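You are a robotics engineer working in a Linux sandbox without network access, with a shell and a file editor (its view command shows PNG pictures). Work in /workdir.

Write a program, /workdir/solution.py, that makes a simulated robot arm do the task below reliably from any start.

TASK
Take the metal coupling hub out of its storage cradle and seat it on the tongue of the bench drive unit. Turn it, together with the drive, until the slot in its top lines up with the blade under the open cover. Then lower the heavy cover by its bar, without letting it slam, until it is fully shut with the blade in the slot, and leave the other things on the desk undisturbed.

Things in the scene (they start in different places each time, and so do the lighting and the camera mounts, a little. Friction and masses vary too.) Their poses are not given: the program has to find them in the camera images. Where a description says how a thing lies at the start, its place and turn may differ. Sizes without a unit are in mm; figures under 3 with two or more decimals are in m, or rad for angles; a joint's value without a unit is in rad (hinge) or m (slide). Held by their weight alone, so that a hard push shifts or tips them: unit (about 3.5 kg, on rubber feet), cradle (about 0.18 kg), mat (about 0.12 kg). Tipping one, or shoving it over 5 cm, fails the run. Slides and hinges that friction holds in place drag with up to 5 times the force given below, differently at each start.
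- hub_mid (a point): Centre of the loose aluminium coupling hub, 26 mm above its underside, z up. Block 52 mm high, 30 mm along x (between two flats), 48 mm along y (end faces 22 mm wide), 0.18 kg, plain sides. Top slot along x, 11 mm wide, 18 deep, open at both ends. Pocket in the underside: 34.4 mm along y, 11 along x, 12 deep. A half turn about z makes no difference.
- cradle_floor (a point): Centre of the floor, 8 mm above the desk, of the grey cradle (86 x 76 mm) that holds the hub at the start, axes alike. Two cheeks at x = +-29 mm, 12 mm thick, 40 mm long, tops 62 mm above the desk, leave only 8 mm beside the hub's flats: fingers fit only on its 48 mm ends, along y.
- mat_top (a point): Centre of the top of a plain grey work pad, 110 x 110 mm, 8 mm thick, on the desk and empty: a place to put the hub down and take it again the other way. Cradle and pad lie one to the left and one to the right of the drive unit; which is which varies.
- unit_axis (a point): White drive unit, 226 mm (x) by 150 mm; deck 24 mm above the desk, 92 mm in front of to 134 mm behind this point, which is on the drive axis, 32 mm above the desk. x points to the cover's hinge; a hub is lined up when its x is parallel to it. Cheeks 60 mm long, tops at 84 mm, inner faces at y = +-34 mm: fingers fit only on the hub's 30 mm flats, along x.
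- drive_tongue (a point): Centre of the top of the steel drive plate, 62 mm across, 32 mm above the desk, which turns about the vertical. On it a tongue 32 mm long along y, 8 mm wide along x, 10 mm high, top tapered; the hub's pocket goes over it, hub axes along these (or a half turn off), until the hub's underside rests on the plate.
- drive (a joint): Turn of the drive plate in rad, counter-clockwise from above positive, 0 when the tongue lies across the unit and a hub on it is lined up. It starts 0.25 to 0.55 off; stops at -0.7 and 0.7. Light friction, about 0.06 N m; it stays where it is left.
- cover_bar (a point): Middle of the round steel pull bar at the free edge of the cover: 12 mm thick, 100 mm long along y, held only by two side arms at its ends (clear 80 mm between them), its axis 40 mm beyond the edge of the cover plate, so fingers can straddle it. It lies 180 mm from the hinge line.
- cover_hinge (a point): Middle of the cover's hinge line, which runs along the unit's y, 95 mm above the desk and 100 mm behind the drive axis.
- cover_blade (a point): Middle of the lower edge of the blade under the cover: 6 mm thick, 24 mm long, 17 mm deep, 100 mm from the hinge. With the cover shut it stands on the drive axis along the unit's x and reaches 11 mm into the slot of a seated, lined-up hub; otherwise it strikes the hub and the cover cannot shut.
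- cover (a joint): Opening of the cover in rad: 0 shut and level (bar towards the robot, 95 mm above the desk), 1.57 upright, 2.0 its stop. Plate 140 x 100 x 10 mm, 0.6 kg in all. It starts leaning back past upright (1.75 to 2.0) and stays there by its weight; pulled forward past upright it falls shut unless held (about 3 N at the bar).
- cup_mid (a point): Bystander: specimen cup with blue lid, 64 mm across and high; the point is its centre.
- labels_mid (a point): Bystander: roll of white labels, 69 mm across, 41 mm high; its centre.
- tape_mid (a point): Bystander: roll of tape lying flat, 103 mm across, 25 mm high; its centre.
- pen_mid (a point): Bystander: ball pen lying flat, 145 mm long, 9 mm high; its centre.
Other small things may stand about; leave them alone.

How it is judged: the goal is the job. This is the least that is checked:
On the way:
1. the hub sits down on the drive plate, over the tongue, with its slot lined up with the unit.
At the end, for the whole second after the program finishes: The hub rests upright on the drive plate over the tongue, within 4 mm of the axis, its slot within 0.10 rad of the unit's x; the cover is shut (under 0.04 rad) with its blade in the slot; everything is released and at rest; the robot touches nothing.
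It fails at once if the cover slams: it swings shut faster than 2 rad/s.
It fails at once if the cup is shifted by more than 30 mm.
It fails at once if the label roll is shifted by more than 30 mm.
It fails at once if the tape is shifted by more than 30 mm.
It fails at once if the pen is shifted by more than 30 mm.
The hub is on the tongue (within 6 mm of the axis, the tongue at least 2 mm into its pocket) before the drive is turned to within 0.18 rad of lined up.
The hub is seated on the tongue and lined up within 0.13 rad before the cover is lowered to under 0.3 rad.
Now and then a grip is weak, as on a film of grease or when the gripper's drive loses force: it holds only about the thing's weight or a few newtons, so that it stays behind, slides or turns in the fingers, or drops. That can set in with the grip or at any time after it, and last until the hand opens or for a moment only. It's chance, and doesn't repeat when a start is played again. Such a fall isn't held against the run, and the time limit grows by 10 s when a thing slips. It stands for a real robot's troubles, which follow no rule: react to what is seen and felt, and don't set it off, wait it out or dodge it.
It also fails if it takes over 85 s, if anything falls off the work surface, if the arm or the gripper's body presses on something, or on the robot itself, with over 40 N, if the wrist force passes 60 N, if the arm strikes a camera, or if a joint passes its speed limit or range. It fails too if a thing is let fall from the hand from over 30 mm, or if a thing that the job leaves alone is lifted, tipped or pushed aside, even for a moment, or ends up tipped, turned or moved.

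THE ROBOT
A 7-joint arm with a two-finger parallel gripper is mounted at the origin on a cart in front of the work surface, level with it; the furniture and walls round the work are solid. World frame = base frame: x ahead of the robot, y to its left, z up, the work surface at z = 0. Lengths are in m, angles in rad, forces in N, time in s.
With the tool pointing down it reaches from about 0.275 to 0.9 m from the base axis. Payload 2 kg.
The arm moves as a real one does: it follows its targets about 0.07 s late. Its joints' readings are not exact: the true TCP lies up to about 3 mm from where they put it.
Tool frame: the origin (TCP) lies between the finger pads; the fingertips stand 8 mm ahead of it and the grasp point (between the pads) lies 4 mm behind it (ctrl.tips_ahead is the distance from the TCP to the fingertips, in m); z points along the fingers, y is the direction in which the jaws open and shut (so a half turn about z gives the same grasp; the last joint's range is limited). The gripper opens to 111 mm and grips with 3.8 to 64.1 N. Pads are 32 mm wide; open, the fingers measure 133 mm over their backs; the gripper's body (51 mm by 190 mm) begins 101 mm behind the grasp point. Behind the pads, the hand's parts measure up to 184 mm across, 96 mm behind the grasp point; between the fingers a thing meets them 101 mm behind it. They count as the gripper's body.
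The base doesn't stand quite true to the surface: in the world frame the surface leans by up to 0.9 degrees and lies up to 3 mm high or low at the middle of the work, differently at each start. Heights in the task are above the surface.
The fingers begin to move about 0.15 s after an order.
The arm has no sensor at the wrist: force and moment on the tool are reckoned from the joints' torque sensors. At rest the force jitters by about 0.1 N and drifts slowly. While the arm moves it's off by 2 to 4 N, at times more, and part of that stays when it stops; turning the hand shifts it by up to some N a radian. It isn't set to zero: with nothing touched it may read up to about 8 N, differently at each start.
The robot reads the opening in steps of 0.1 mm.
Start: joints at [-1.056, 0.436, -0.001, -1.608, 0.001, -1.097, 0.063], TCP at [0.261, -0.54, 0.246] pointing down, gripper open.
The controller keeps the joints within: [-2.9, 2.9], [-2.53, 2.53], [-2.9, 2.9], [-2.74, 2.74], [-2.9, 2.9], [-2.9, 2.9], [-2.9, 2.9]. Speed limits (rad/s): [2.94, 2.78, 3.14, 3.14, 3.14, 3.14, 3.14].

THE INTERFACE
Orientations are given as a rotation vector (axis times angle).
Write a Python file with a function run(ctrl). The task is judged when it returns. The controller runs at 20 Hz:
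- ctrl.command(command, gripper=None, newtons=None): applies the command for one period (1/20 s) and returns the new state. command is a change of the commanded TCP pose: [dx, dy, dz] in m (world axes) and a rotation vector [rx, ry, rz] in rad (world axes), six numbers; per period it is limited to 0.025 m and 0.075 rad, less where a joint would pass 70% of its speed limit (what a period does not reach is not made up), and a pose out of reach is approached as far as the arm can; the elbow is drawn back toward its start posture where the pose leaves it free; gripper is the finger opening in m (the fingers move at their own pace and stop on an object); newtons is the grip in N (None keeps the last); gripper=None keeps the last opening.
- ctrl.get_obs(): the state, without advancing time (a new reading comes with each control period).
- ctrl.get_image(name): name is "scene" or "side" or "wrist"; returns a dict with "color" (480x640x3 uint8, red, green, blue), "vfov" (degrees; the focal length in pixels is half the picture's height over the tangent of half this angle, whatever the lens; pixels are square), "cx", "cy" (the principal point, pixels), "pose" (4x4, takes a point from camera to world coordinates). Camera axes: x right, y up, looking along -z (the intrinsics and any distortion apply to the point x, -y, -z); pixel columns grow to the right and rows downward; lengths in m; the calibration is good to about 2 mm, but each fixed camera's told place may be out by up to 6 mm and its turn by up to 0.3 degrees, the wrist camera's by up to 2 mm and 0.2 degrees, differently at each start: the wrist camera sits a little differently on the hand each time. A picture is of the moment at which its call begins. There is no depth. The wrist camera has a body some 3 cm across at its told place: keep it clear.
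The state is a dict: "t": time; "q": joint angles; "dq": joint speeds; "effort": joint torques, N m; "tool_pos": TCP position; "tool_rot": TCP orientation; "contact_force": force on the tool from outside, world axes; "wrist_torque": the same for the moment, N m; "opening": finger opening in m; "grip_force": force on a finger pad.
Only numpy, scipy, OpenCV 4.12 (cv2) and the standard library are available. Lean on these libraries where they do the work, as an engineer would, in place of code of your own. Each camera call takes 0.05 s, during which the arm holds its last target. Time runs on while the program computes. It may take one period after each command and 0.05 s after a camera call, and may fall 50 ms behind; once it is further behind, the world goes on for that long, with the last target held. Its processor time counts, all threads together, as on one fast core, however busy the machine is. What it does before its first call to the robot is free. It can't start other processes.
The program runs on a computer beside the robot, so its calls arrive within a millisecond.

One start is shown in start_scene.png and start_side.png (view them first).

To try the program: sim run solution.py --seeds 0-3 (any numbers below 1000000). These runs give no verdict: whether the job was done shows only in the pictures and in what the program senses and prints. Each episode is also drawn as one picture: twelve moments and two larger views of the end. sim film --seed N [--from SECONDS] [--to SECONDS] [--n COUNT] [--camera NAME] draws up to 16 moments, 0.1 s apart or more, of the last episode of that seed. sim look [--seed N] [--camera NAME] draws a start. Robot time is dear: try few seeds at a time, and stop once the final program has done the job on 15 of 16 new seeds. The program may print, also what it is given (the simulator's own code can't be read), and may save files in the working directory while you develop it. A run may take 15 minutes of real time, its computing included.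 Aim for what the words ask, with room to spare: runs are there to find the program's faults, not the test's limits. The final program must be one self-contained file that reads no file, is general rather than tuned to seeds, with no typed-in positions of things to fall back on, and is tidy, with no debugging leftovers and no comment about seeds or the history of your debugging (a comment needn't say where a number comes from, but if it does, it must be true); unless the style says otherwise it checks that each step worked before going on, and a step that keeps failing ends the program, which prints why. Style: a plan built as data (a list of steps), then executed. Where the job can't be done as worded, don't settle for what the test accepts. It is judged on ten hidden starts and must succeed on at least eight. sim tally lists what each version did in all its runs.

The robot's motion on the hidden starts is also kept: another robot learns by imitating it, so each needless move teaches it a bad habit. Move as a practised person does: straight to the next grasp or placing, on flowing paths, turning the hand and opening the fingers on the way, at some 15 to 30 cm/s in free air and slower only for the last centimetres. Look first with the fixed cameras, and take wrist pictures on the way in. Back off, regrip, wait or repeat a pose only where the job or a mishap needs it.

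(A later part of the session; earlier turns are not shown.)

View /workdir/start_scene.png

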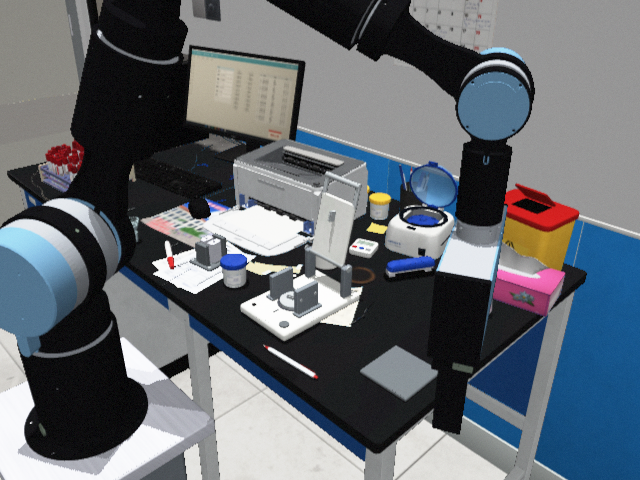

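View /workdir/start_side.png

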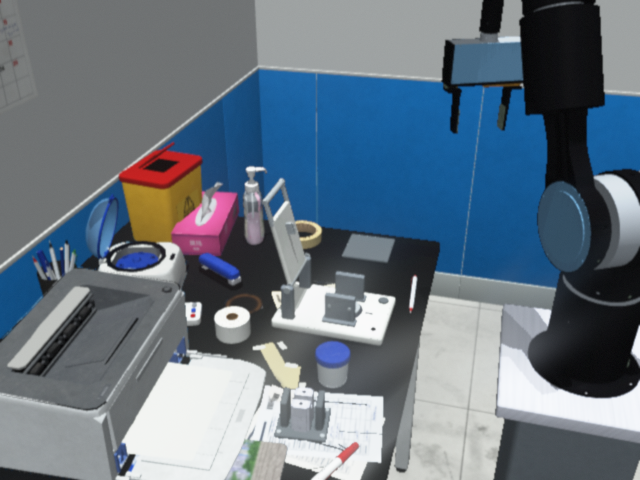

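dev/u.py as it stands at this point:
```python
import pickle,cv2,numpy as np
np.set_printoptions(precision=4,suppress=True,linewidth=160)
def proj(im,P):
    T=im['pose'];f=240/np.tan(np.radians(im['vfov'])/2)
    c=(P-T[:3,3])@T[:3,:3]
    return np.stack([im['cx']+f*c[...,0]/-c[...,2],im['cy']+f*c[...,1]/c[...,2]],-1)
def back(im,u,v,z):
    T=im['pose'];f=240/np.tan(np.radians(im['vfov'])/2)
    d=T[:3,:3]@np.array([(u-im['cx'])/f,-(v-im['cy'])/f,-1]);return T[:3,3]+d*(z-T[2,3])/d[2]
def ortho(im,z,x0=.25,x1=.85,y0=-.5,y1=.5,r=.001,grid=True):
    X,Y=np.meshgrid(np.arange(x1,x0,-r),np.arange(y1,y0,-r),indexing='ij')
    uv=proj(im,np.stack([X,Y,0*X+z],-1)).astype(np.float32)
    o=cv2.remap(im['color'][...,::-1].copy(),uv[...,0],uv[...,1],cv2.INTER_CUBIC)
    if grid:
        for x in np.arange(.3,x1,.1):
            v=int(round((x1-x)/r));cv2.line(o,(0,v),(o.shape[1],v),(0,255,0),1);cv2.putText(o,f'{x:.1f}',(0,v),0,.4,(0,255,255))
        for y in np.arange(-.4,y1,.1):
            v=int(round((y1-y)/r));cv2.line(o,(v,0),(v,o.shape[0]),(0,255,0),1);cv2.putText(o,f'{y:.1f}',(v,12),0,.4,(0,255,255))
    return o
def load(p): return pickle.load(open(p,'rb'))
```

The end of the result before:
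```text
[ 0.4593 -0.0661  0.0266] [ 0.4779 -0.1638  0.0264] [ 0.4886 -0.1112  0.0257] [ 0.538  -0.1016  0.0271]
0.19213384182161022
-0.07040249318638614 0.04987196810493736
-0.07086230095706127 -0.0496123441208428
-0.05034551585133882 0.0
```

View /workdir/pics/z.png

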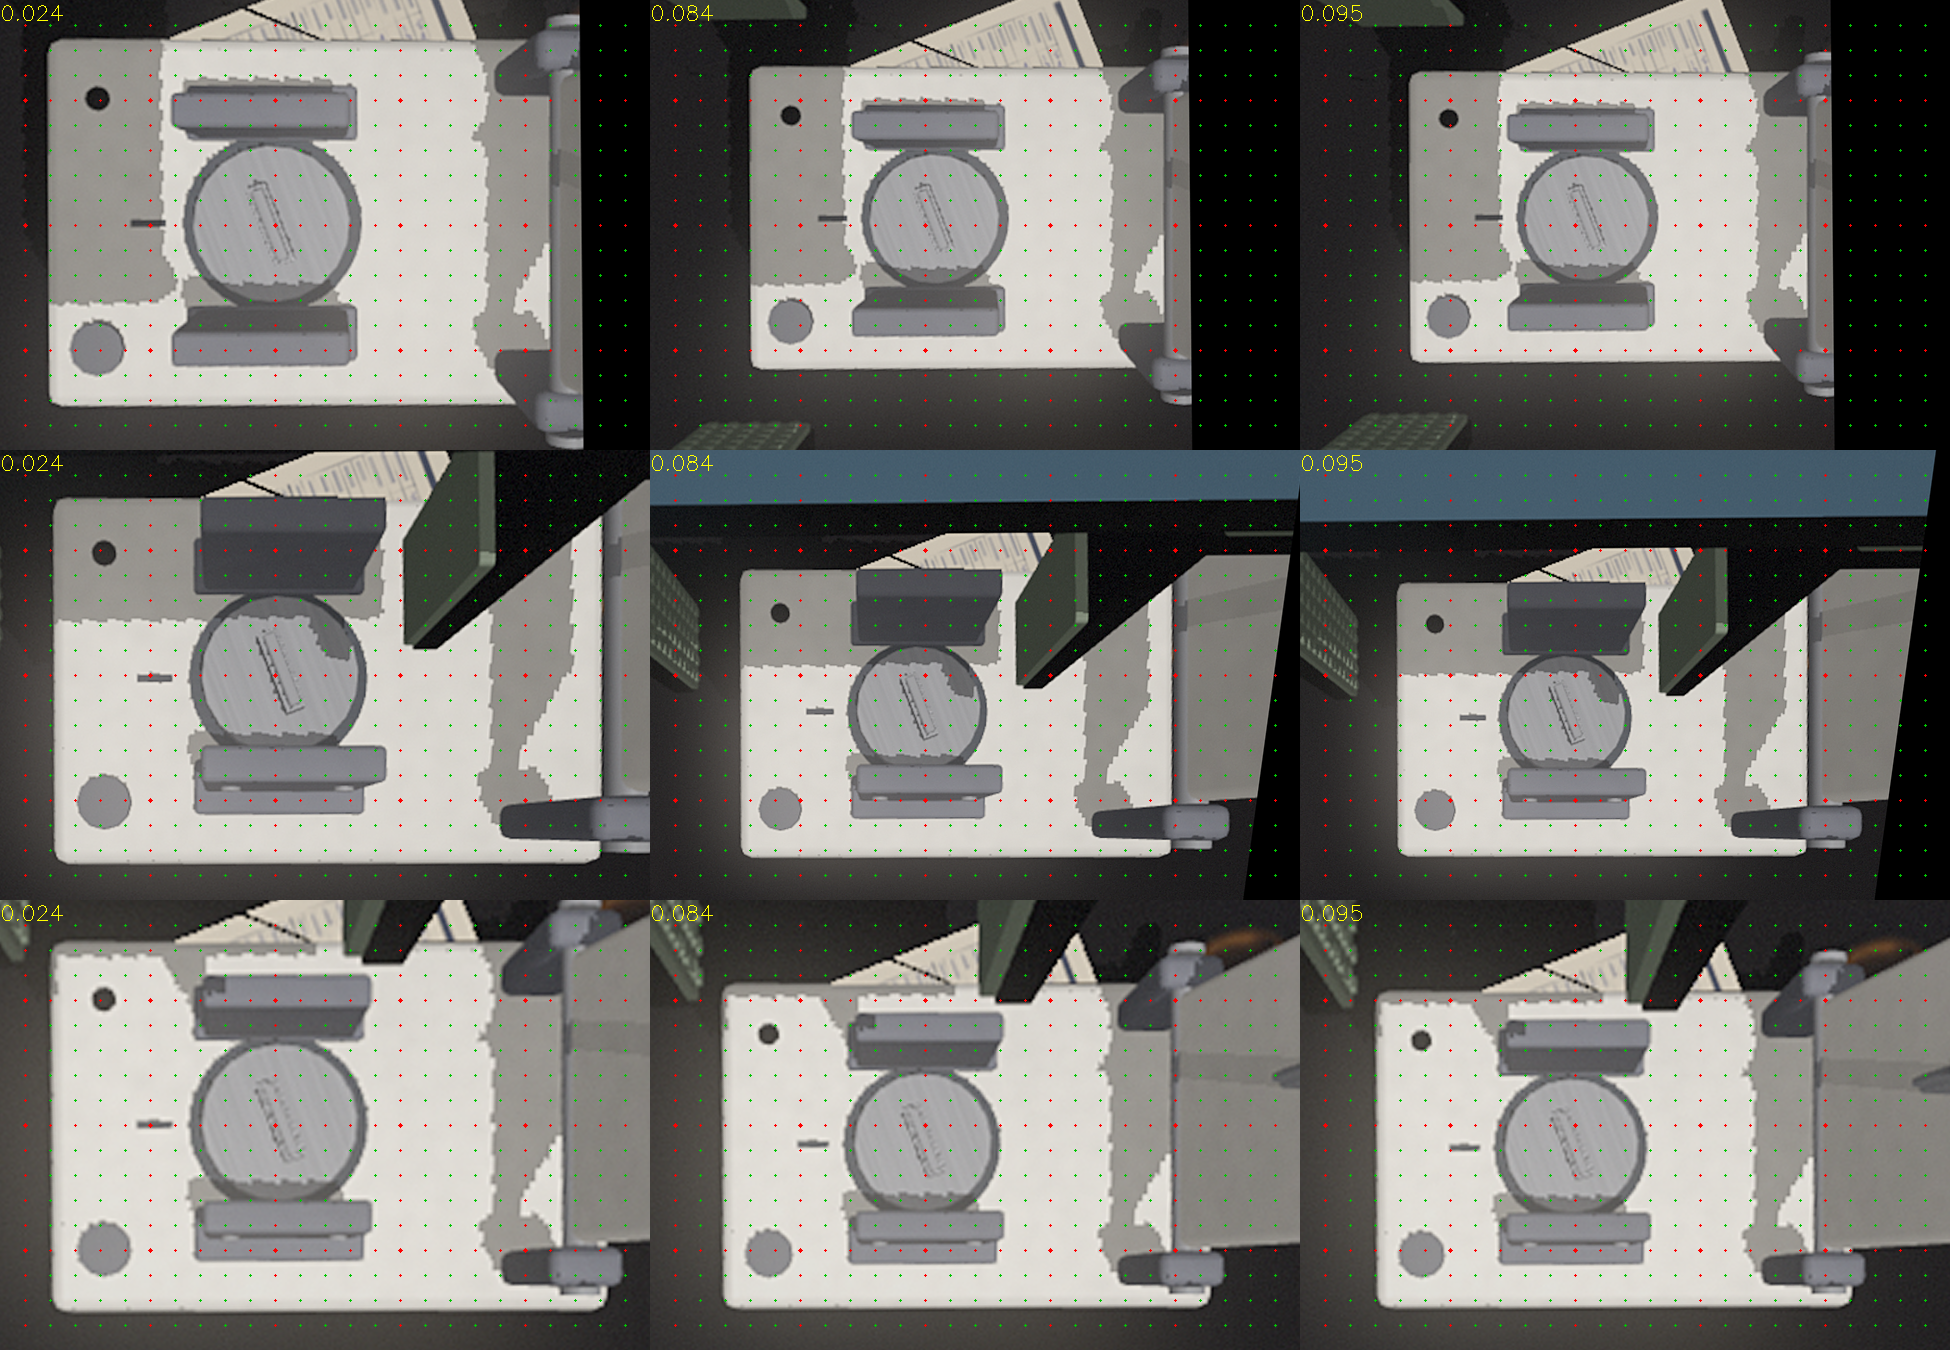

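```bash
cd /workdir; cat > dev/v6.py <<'E'
from u import *
from scipy.spatial.transform import Rotation as Rot
R=[]
for s in range(8):
    d=load(f'data/s{s}.pkl');w=d['wrist'];o=d['obs'];T=np.eye(4);T[:3,:3]=Rot.from_rotvec(o['tool_rot']).as_matrix();T[:3,3]=o['tool_pos'];C=np.linalg.inv(T)@w['pose'];print(C[:3,3],Rot.from_matrix(C[:3,:3]).as_rotvec(),w['vfov'],w['cx'])
    w2=dict(w,pose=C);t=[]
    for sg,u0 in ((-1,140),(1,445)):
        a=cv2.resize(cv2.convertScaleAbs(w['color'][250:380,u0:u0+95,::-1],alpha=1.6),None,fx=5,fy=5,interpolation=cv2.INTER_CUBIC)
        for x in(-.016,.016):
            for y in (0,.011):
                for z in (.008,-.016,-.04):
                    p=proj(w2,np.array([x,sg*(o['opening']/2+y),z]));cv2.circle(a,(int((p[0]-u0+.5)*5),int((p[1]-250+.5)*5)),2,(0,0,255),-1)
        t.append(a)
    R.append(np.hstack(t))
cv2.imwrite('pics/z.png',np.vstack([np.hstack(R[:2]),np.hstack(R[2:4])]))
E
python3 dev/v6.py
```

View /workdir/pics/z.png

```text
[ 0.0662 -0.0075 -0.1884] [2.1093 2.1096 0.224 ] 54.93397977904959 320.0859858959504
[ 0.0662 -0.0075 -0.1884] [2.1093 2.1096 0.224 ] 54.93397977904959 320.0859858959504
[ 0.0662 -0.0075 -0.1884] [2.1093 2.1096 0.224 ] 54.93397977904959 320.0859858959504
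[ 0.0662 -0.0075 -0.1884] [2.1093 2.1096 0.224 ] 54.93397977904959 320.0859858959504
[ 0.0662 -0.0075 -0.1884] [2.1093 2.1096 0.224 ] 54.93397977904959 320.0859858959504
[ 0.0662 -0.0075 -0.1884] [2.1093 2.1096 0.224 ] 54.93397977904959 320.0859858959504
[ 0.0662 -0.0075 -0.1884] [2.1093 2.1096 0.224 ] 54.93397977904959 320.0859858959504
[ 0.0662 -0.0076 -0.1884] [2.1093 2.1096 0.224 ] 54.93397977904959 320.0859858959504
```

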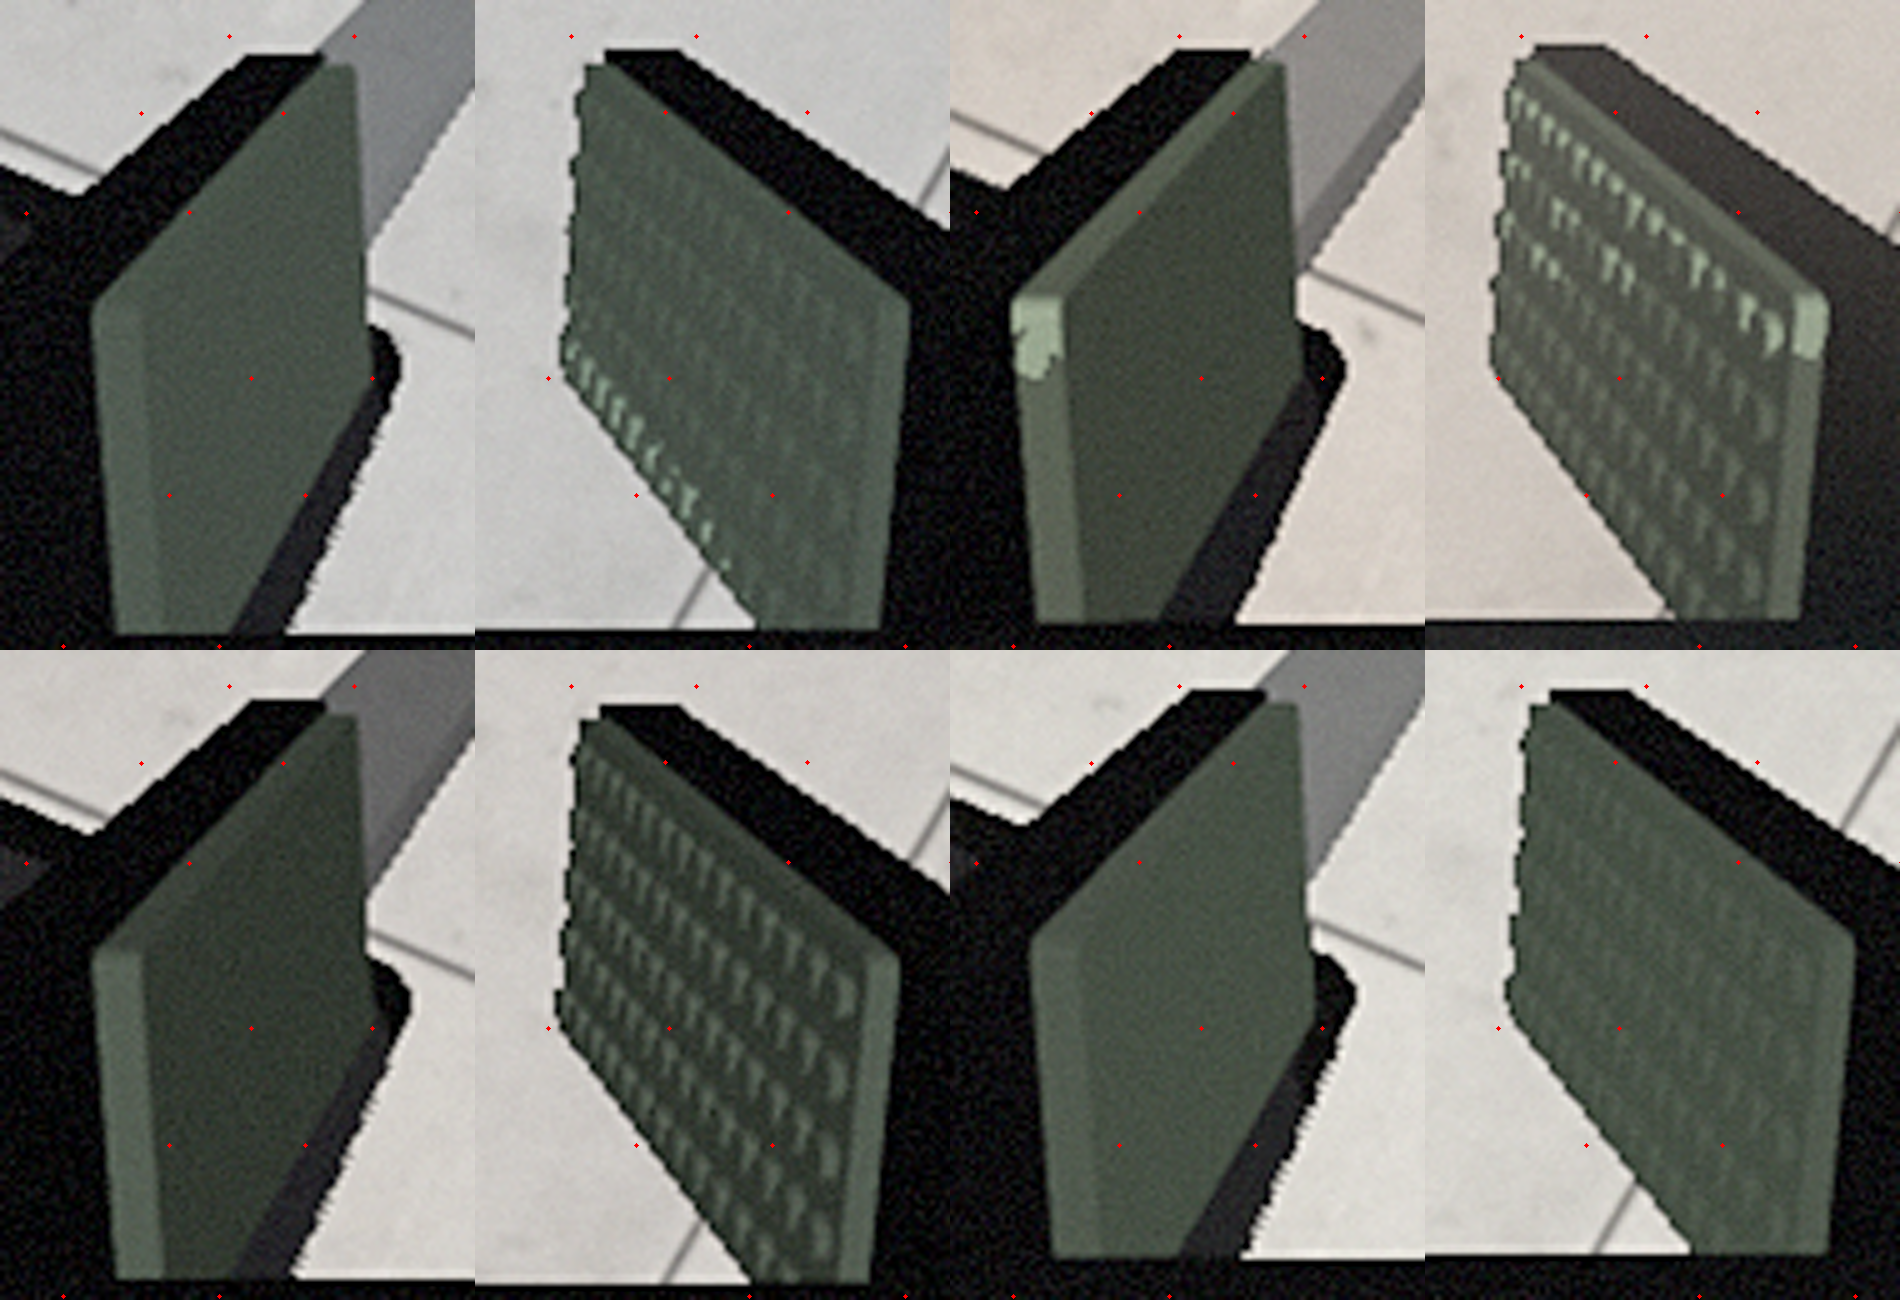

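```bash
cd /workdir; cat > dev/p1_core.py <<'E'
import itertools

import cv2
import numpy as np
from scipy.interpolate import BSpline
from scipy.spatial.transform import Rotation

cv2.setNumThreads(1)

MM = 1e-3
EX, EY, EZ = np.eye(3)


# ---------------------------------------------------------------- poses (4 x 4 matrices)

def pose(position=(0, 0, 0), rotvec=(0, 0, 0)):
    T = np.eye(4)
    T[:3, :3] = cv2.Rodrigues(np.array(rotvec, float))[0]
    T[:3, 3] = position
    return T


def inverse(T):
    return np.linalg.inv(T)


def apply(T, points):
    return np.asarray(points) @ T[:3, :3].T + T[:3, 3]


def shifted(T, offset):
    """T moved by an offset given in world axes."""
    return pose(offset) @ T


def turned(T, rotvec):
    """T turned about its own origin by a rotation vector given in world axes."""
    return pose(T[:3, 3], rotvec) @ pose(-T[:3, 3]) @ T


def turn_between(A, B):
    """The rotation vector, in world axes, that takes A's orientation to B's."""
    return Rotation.from_matrix(B[:3, :3] @ A[:3, :3].T).as_rotvec()


def yaw_of(T):
    return np.arctan2(T[1, 0], T[0, 0])


def wrap(angle, period=2 * np.pi):
    return (angle + period / 2) % period - period / 2


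def unit_length(v):
    return v / (np.linalg.norm(v, axis=-1, keepdims=True) + 1e-12)


# ---------------------------------------------------------------- edge models (sizes in mm)

def box(x, y, z, rounding=0.0):
    """A box from its three ranges; a single number stands for a range symmetric about 0."""
    ranges = [(-r, r) if np.isscalar(r) else sorted(r) for r in (x, y, z)]
    low, high = np.array(ranges, float).T * MM
    return low, high, rounding * MM


def ring(x, y, z, radius, corners=12):
    a = np.linspace(0, 2 * np.pi, corners + 1)
    r = radius / np.cos(np.pi / corners)
    return np.c_[x + r * np.cos(a), y + r * np.sin(a), np.full_like(a, z)]


class Shape:
    """Points along the edges of a body made of rounded boxes, and along lines drawn on it."""

    def __init__(self, boxes, lines=(), step=4):
        self.low = np.array([low + 0.45 * r + 0.3 * MM for low, _, r in boxes]).reshape(-1, 3)
        self.high = np.array([high - 0.45 * r - 0.3 * MM for _, high, r in boxes]).reshape(-1, 3)

        def spaced(a, b):
            n = max(1, round(np.linalg.norm(b - a) / (step * MM)))
            return a + np.outer((np.arange(n) + 0.5) / n, b - a)

        def solid(p):
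            return any(np.all(p > low) and np.all(p < high) for low, high, _ in boxes)

        rows = []
        for (low, high, r), k, su, sv in itertools.product(boxes, range(3), (-1, 1), (-1, 1)):
            along, u, v = np.roll(np.eye(3), -k, axis=0) * [[1], [su], [sv]]
            middle, half = (low + high) / 2, (high - low) / 2 - r
            if half[k] < 0.5 * MM:
                continue
            for p in spaced(middle + half * (u + v - along), middle + half * (u + v + along)):
                around = [p + (r + a) * u + (r + b) * v for a in (-1e-4, 1e-4) for b in (-1e-4, 1e-4)]
                if sum(map(solid, around)) % 2:         # otherwise it is buried, or flush with a face
                    rows.append(np.r_[p, along, unit_length(u + v), r])
        for line in lines:
            line = np.array(line, float) * MM
            for a, b in zip(line, line[1:]):
                rows += [np.r_[p, unit_length(b - a), 0, 0, 0, 0] for p in spaced(a, b)]
        self.centres, self.tangents, self.outwards, self.radii = np.split(np.array(rows), [3, 6, 9], axis=1)

    def hides(self, points, eye):
        """Which of the points the body hides from the eye (both in the body's frame)."""
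        scale = 1 / (eye - points + 1e-12).T[:, None]
        a = (self.low.T[:, :, None] - points.T[:, None]) * scale
        b = (self.high.T[:, :, None] - points.T[:, None]) * scale
        enter, leave = np.minimum(a, b).max(0), np.maximum(a, b).min(0)
        return ((enter < leave) & (leave > 0) & (enter < 1)).any(0)

    def outline(self, T, picture, others=()):
        """World points and tangents of the edges that the picture shows of the body at pose T."""
        eye = apply(inverse(T), picture.eye)
        rays = eye - self.centres
        side = unit_length(np.cross(self.tangents, rays))
        lean = np.sum(side * self.outwards, axis=1, keepdims=True)
        rim = np.abs(lean) > np.sqrt(0.5)
        points = self.centres + self.radii * np.where(rim, side * np.sign(lean), self.outwards)
        sharp = self.radii[:, 0] * picture.focal < 2.5 * np.linalg.norm(rays, axis=1)
        keep = (rim[:, 0] | sharp) & ~self.hides(points, eye)
        keep &= np.abs(np.sum(unit_length(rays) * self.tangents, axis=1)) < 0.95
        points, tangents = apply(T, points[keep]), self.tangents[keep] @ T[:3, :3].T
        for shape, place in others:
            back = inverse(place)
            keep = ~shape.hides(apply(back, points), apply(back, picture.eye))
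            points, tangents = points[keep], tangents[keep]
        return points, tangents


E
cat > dev/p2_models.py <<'E'
BOTH = (-1, 1)
HUB_BOXES = [box(x, y, (0, 34)) for x, y in ((15, 20), (11, 24))] + \
            [box(x, (5.5 * s, y * s), (34, 52)) for x, y in ((15, 20), (11, 24)) for s in BOTH]
HUB_HOLES = [ring(0, 13.5 * s, 52.1, 2.8, 8) for s in BOTH]
CRADLE_BOXES = [box(43, 38, (-8, 0), 3)] + [box((23 * s, 35 * s), 20, (-4, 54), 3) for s in BOTH]
CRADLE_SCREWS = [ring(36 * a, 30 * b, 1, 4, 8) for a in BOTH for b in BOTH]

# Origins: the hub's underside, the cradle's floor, the mat's top, the drive plate's top, the hinge.
HUB = Shape(HUB_BOXES, HUB_HOLES, step=3)
CRADLE = Shape(CRADLE_BOXES, CRADLE_SCREWS)
FULL_CRADLE = Shape(CRADLE_BOXES + HUB_BOXES, step=5)
MAT = Shape([box(55, 55, (-8, 0), 2)], step=6)
UNIT = Shape([box((-92, 134), 75, (-30, -8), 6)]
             + [box(30, (34 * s, 46 * s), (-8, 52), 2) for s in BOTH]
             + [box(34, (33 * s, 55 * s), (-10, -3), 1.5) for s in BOTH]
             + [box((90, 110), (53 * s, 67 * s), (-12, 73), 4) for s in BOTH],
             [ring(0, 0, -7, 35, 36), ring(0, 0, 0, 31, 36),
              ring(-70, 50, -7, 4.5, 8), ring(-70, -50, -6, 10.5)], step=7)
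COVER = Shape([box((-140, -4), 50, 5, 3), box((-186, -174), 50, 6, 6)]
              + [box((-180, -136), (40 * s, 50 * s), 4, 1) for s in BOTH], step=6)

E
cat > dev/p3_fit.py <<'E'

# ---------------------------------------------------------------- matching models to pictures

class Picture:
    """A calibrated picture. `hand` lists the parts of the gripper that may hide things in it."""

    def __init__(self, shot, camera, tool=None, hand=()):
        self.colour = shot["color"]
        self.focal = self.colour.shape[0] / 2 / np.tan(np.radians(shot["vfov"]) / 2)
        lens = np.array([[self.focal, 0, -shot["cx"]], [0, -self.focal, -shot["cy"]], [0, 0, -1]])
        self.matrix = lens @ inverse(camera)[:3]
        self.eye = camera[:3, 3]
        self.tool = tool
        self.hand = list(hand)
        self.smooth = cv2.GaussianBlur(self.colour.astype(np.float32), (3, 3), 0.6)

    def project(self, points):
        h = apply(self.matrix, points)
        return h[..., :2] / h[..., 2:]

    def normals(self, points, tangents):
        d = unit_length(self.project(points + 1e-4 * tangents) - self.project(points))
        return d[:, ::-1] * [1, -1]

    def contains(self, pixels, margin=3):
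        return np.all((pixels > margin) & (pixels < np.array(self.colour.shape[1::-1]) - 1 - margin), axis=-1)

    def sample(self, pixels):
        return cv2.remap(self.smooth, pixels.astype(np.float32), None, cv2.INTER_LINEAR,
                         borderMode=cv2.BORDER_REPLICATE)

    def edge_field(self, blur):
        """Per pixel, cosine and sine of twice the gradient's direction, faded out where it is weak."""
        grey = np.log(cv2.cvtColor(self.smooth, cv2.COLOR_RGB2GRAY) + 30)
        gx, gy = (cv2.Scharr(grey, -1, *order, scale=1 / 32) for order in ((1, 0), (0, 1)))
        xx, yy = gx * gx, gy * gy
        norm = 1 / (xx + yy + 0.03 ** 2)
        return cv2.GaussianBlur(cv2.merge([(xx - yy) * norm, 2 * gx * gy * norm]), (0, 0), blur)


def scan(picture, field, shape, poses, offsets, count=100):
    """How well the body's edges agree with the edge field: a row per pose, a column per offset."""
    moves = (picture.matrix[:, :3] @ offsets.T).astype(np.float32)
    scores = np.zeros((len(poses), len(offsets)), np.float32)
    for row, T in zip(scores, poses):
        points, tangents = shape.outline(T, picture)
        some = np.linspace(0, len(points) - 1, min(count, len(points))).astype(int)
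        nx, ny = picture.normals(points[some], tangents[some]).T
        h = apply(picture.matrix, points[some]).T.astype(np.float32)
        u, v, w = h[:, :, None] + moves[:, None]
        seen = cv2.remap(field, u / w, v / w, cv2.INTER_NEAREST).view(np.complex64)[..., 0]
        row[:] = (((nx - 1j * ny) ** 2).astype(np.complex64) @ seen).real / len(some)
    return scores


def grid(reach_x, reach_y, step):
    xs, ys = (step * np.arange(-round(r / step), round(r / step) + 1) for r in (reach_x, reach_y))
    return np.stack(np.meshgrid(xs, ys, [0.0], indexing="ij"), axis=-1)[:, :, 0]


def snap(picture, shape, T, reach, turn, step, field=None):
    """The best match within `reach` of T's place and `turn` of its yaw, and its score."""
    if field is None:
        field = picture.edge_field(1.5)
    poses = [turned(T, a * EZ) for a in np.linspace(-turn, turn, 7)]
    offsets = grid(reach, reach, step).reshape(-1, 3)
    scores = scan(picture, field, shape, poses, offsets, count=200)
    i, j = np.unravel_index(scores.argmax(), scores.shape)
    return shifted(poses[i], offsets[j]), scores[i, j]


def nearest_edges(picture, pixels, normals, reach):
    """Distance along each normal to the likeliest edge within reach, and that edge's clarity (0 to 1)."""
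    steps = np.arange(-reach - 2, reach + 3)
    line = pixels[:, None] + steps[:, None] * normals[:, None]
    along = (normals[:, ::-1] * [1, -1])[:, None]
    profile = (picture.sample(line - along) + picture.sample(line + along)) / 2
    slope = np.linalg.norm(profile[:, 2:] - profile[:, :-2], axis=2)
    left, mid, right = slope[:, :-2], slope[:, 1:-1], slope[:, 2:]
    merit = np.sqrt(mid) * ((mid >= left) & (mid > right)) * np.exp(-0.5 * (steps[2:-2] / reach) ** 2)
    best = np.arange(len(pixels)), merit.argmax(1)
    left, mid, right = left[best], mid[best], right[best]
    distance = steps[2:-2][best[1]] + np.clip(0.5 * (left - right) / (left - 2 * mid + right - 1e-6), -1, 1)
    return distance, (merit[best] > 0) * mid ** 2 / (mid ** 2 + 15 ** 2)


def fit(pictures, shape, guess, freedom, others=(), reaches=(5, 3, 2, 2)):
    """Refine a pose by robust least squares on the distances from model edges to picture edges.

    `freedom` is the expected error of the guess: shifts, then turns, in the body's own axes.
    Returns the pose and the share of the visible edge points that lie on an edge of the pictures.
    """
    T, moved, support = guess, np.zeros(6), 0.0
    stiffness = np.diag(1 / np.maximum(freedom, 1e-7) ** 2)
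    outlines = []
    for picture in pictures:
        points, tangents = shape.outline(T, picture, [*others, *picture.hand])
        keep = picture.contains(picture.project(points))
        if keep.sum() >= 15:
            outlines.append((picture, apply(inverse(T), points[keep]), tangents[keep] @ T[:3, :3]))
    if not outlines:
        return guess, 0.0
    for reach in reaches:
        rows = []
        for picture, points, tangents in outlines:
            world = apply(T, points)
            pixels, normals = picture.project(world), picture.normals(world, tangents @ T[:3, :3].T)
            M = picture.matrix @ T
            pull = np.c_[normals, -np.sum(normals * pixels, axis=1)] @ M[:, :3] / apply(M, points)[:, 2:]
            rows.append(np.c_[pull, np.cross(points, pull), *nearest_edges(picture, pixels, normals, reach)])
        rows = np.vstack(rows)
        J, distance, clarity = rows[:, :6], rows[:, 6], rows[:, 7]
        step = np.zeros(6)
        for width in (1.0, 0.6, 0.4, 0.4):
            weight = clarity / (1 + ((distance - J @ step) / (width * reach)) ** 2) ** 2
            step = np.linalg.solve(J.T * weight @ J + stiffness, J.T * weight @ distance - stiffness @ moved)
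        T, moved = T @ pose(step[:3], step[3:]), moved + step
        support = np.mean(clarity * (np.abs(distance - J @ step) < 1))
    return T, support

E
cat > dev/vis.py <<'E'
import glob
for f in sorted(glob.glob('/workdir/dev/p[1-4]_*.py')): exec(compile(open(f).read(),f,'exec'))
from u import load
def draw(pic,items,centre=None,h=80,size=640):
    if centre is None: centre=pic.project(items[0][0].outline(items[0][1],pic)[0]).mean(0)
    k=size/(2*h);A=np.array([[k,0,size/2-k*centre[0]],[0,k,size/2-k*centre[1]]])
    a=cv2.warpAffine(pic.colour[...,::-1].copy(),A,(size,size),flags=cv2.INTER_CUBIC)
    for i,(sh,T) in enumerate(items):
        P,_=sh.outline(T,pic,pic.hand+[x for j,x in enumerate(items) if j!=i])
        for p in pic.project(P)@A[:,:2].T+A[:,2]: cv2.circle(a,(int(p[0]*16),int(p[1]*16)),20,[(0,0,255),(0,200,0),(255,0,255),(255,255,0)][i%4],-1,cv2.LINE_AA,4)
    return a
def mont(L,n,f='pics/z.png'):
    L=list(L)
    while len(L)%n:L.append(0*L[0])
    cv2.imwrite(f,np.vstack([np.hstack(L[i:i+n]) for i in range(0,len(L),n)]))
def show(T): return f"{(T[:3,3]*1e3).round(1)} tilt {T[:2,2].round(3)} yaw {yaw_of(T):.3f}"
E
cat > dev/cal_hand.py <<'E'
from vis import *
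from scipy.optimize import least_squares
D=[load(f'data/s{s}.pkl') for s in range(8)]
def lines(g,h=55.571):
    px,z0,z1,t,fx,ft,bx,yi,sl=g
    L=[]
    for s in BOTH:
        L+=[[(px,s*(h+t),z0-4),(px,s*(h+t),z1+4)],[(px-2,s*(h+t),z1),(-3,s*(h+t),z1)],[(px-2,s*(h+yi),z0),(-px+2,s*(h+yi),z0)],[(-px,s*(h+yi),z0-3),(-px,s*(h+yi),-28)],
            [(fx,s*(h+4),8),(fx,s*(h+9),8)],[(fx,s*(h+ft),6),(fx,s*(h+ft+sl),-20)]]
    L+=[[(bx,-16,-105),(bx,16,-105)]]
    return np.array(L)*MM
N=[8,8,10,8,5,8]*2+[16]
def pts(g):
    L=lines(g);return np.vstack([a+np.outer(np.linspace(0,1,n),b-a) for (a,b),n in zip(L,N)]),np.vstack([np.tile(unit_length(b-a),(n,1)) for (a,b),n in zip(L,N)])
P=[Picture(d['wrist'],inverse(pose(d['obs']['tool_pos'],d['obs']['tool_rot']))@d['wrist']['pose']) for d in D]
x=np.r_[15,7,-52,3,16,10,25.5,0,1,np.zeros(48)]
x[9:11]=(-1.6,1);x[15:17]=(-1,-1.9);x[21:23]=(-1.4,1);x[27:29]=(-.3,-.5)
def Tk(x,k): e=x[9+6*k:15+6*k];return pose(P[k].eye+e[:3]*MM,e[3:]*.002)@pose(-P[k].eye)
for reach in (8,6,5,4,3,2,2):
    p,t=pts(x[:9]);M=[]
    for k in range(8):
        w=apply(Tk(x,k),p);px=P[k].project(w);n=P[k].normals(w,t);d,c=nearest_edges(P[k],px,n,reach);M.append((px+d[:,None]*n,n,c))
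    def res(x):
        p,_=pts(x[:9]);return np.r_[np.concatenate([np.sum((P[k].project(apply(Tk(x,k),p))-m)*n,1)*c for k,(m,n,c) in enumerate(M)]),x[9:]*.3]
    r=least_squares(res,x,loss='cauchy',f_scale=reach*.25);x=r.x
    print(x[:9],np.median(abs(r.fun)))
print(x[9:].reshape(8,6))
S=Shape([],lines(x[:9])/MM)
mont([draw(P[k],[(S,Tk(x,k))],(340,310),200,1000)[300:720] for k in range(8)],2)
E
python3 dev/cal_hand.py
```

View /workdir/pics/z.png

```text
[ 11.8077  -3.9621 -48.7172   4.2035  13.607    9.3757  23.5256  -3.0647   0.7815] 0.24074641576080535
[ 12.3119  -1.3193 -48.8772   4.1269  14.0608   9.3671  24.3012  -2.2937   0.8186] 0.14829618658966423
[ 12.4805  -0.4409 -48.916    4.1139  14.2178   9.3714  24.5879  -2.0256   0.8237] 0.13360192419247838
[ 12.5524  -0.3045 -49.1702   4.0344  14.2152   9.3894  24.6029  -1.9614   0.816 ] 0.13194527556747387
[ 12.5724  -0.5644 -49.5566   3.9213  14.1203   9.4244  24.4511  -1.9973   0.7975] 0.11868208404308708
[ 12.5696  -1.1465 -50.15     3.7504  13.9274   9.4857  24.1492  -2.1017   0.7832] 0.09639810700382095
[ 12.57    -1.2247 -50.2398   3.7229  13.8987   9.4918  24.1097  -2.1165   0.7821] 0.0934649181308668
[[ 1.083   1.0208  0.1548  2.4762 -1.1067 -0.6036]
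 [ 0.9207 -1.639   0.3039  0.5308  0.2281 -1.0584]
 [-0.936   0.2109  0.3454 -0.0176  3.8124  1.1542]
 [ 1.8493  0.2072 -0.3205  1.3132  0.0904  0.1174]
 [ 1.7452 -0.0866  1.8562  1.0155  1.6223 -1.0527]
 [-3.3328  0.3739 -1.006   0.0934 18.0323  0.9633]
 [ 2.4514  0.6648 -0.6114  0.9915 -2.2757  0.0495]
 [ 1.548  -0.874   0.0542 -0.0738  0.4707 -0.5087]]
```

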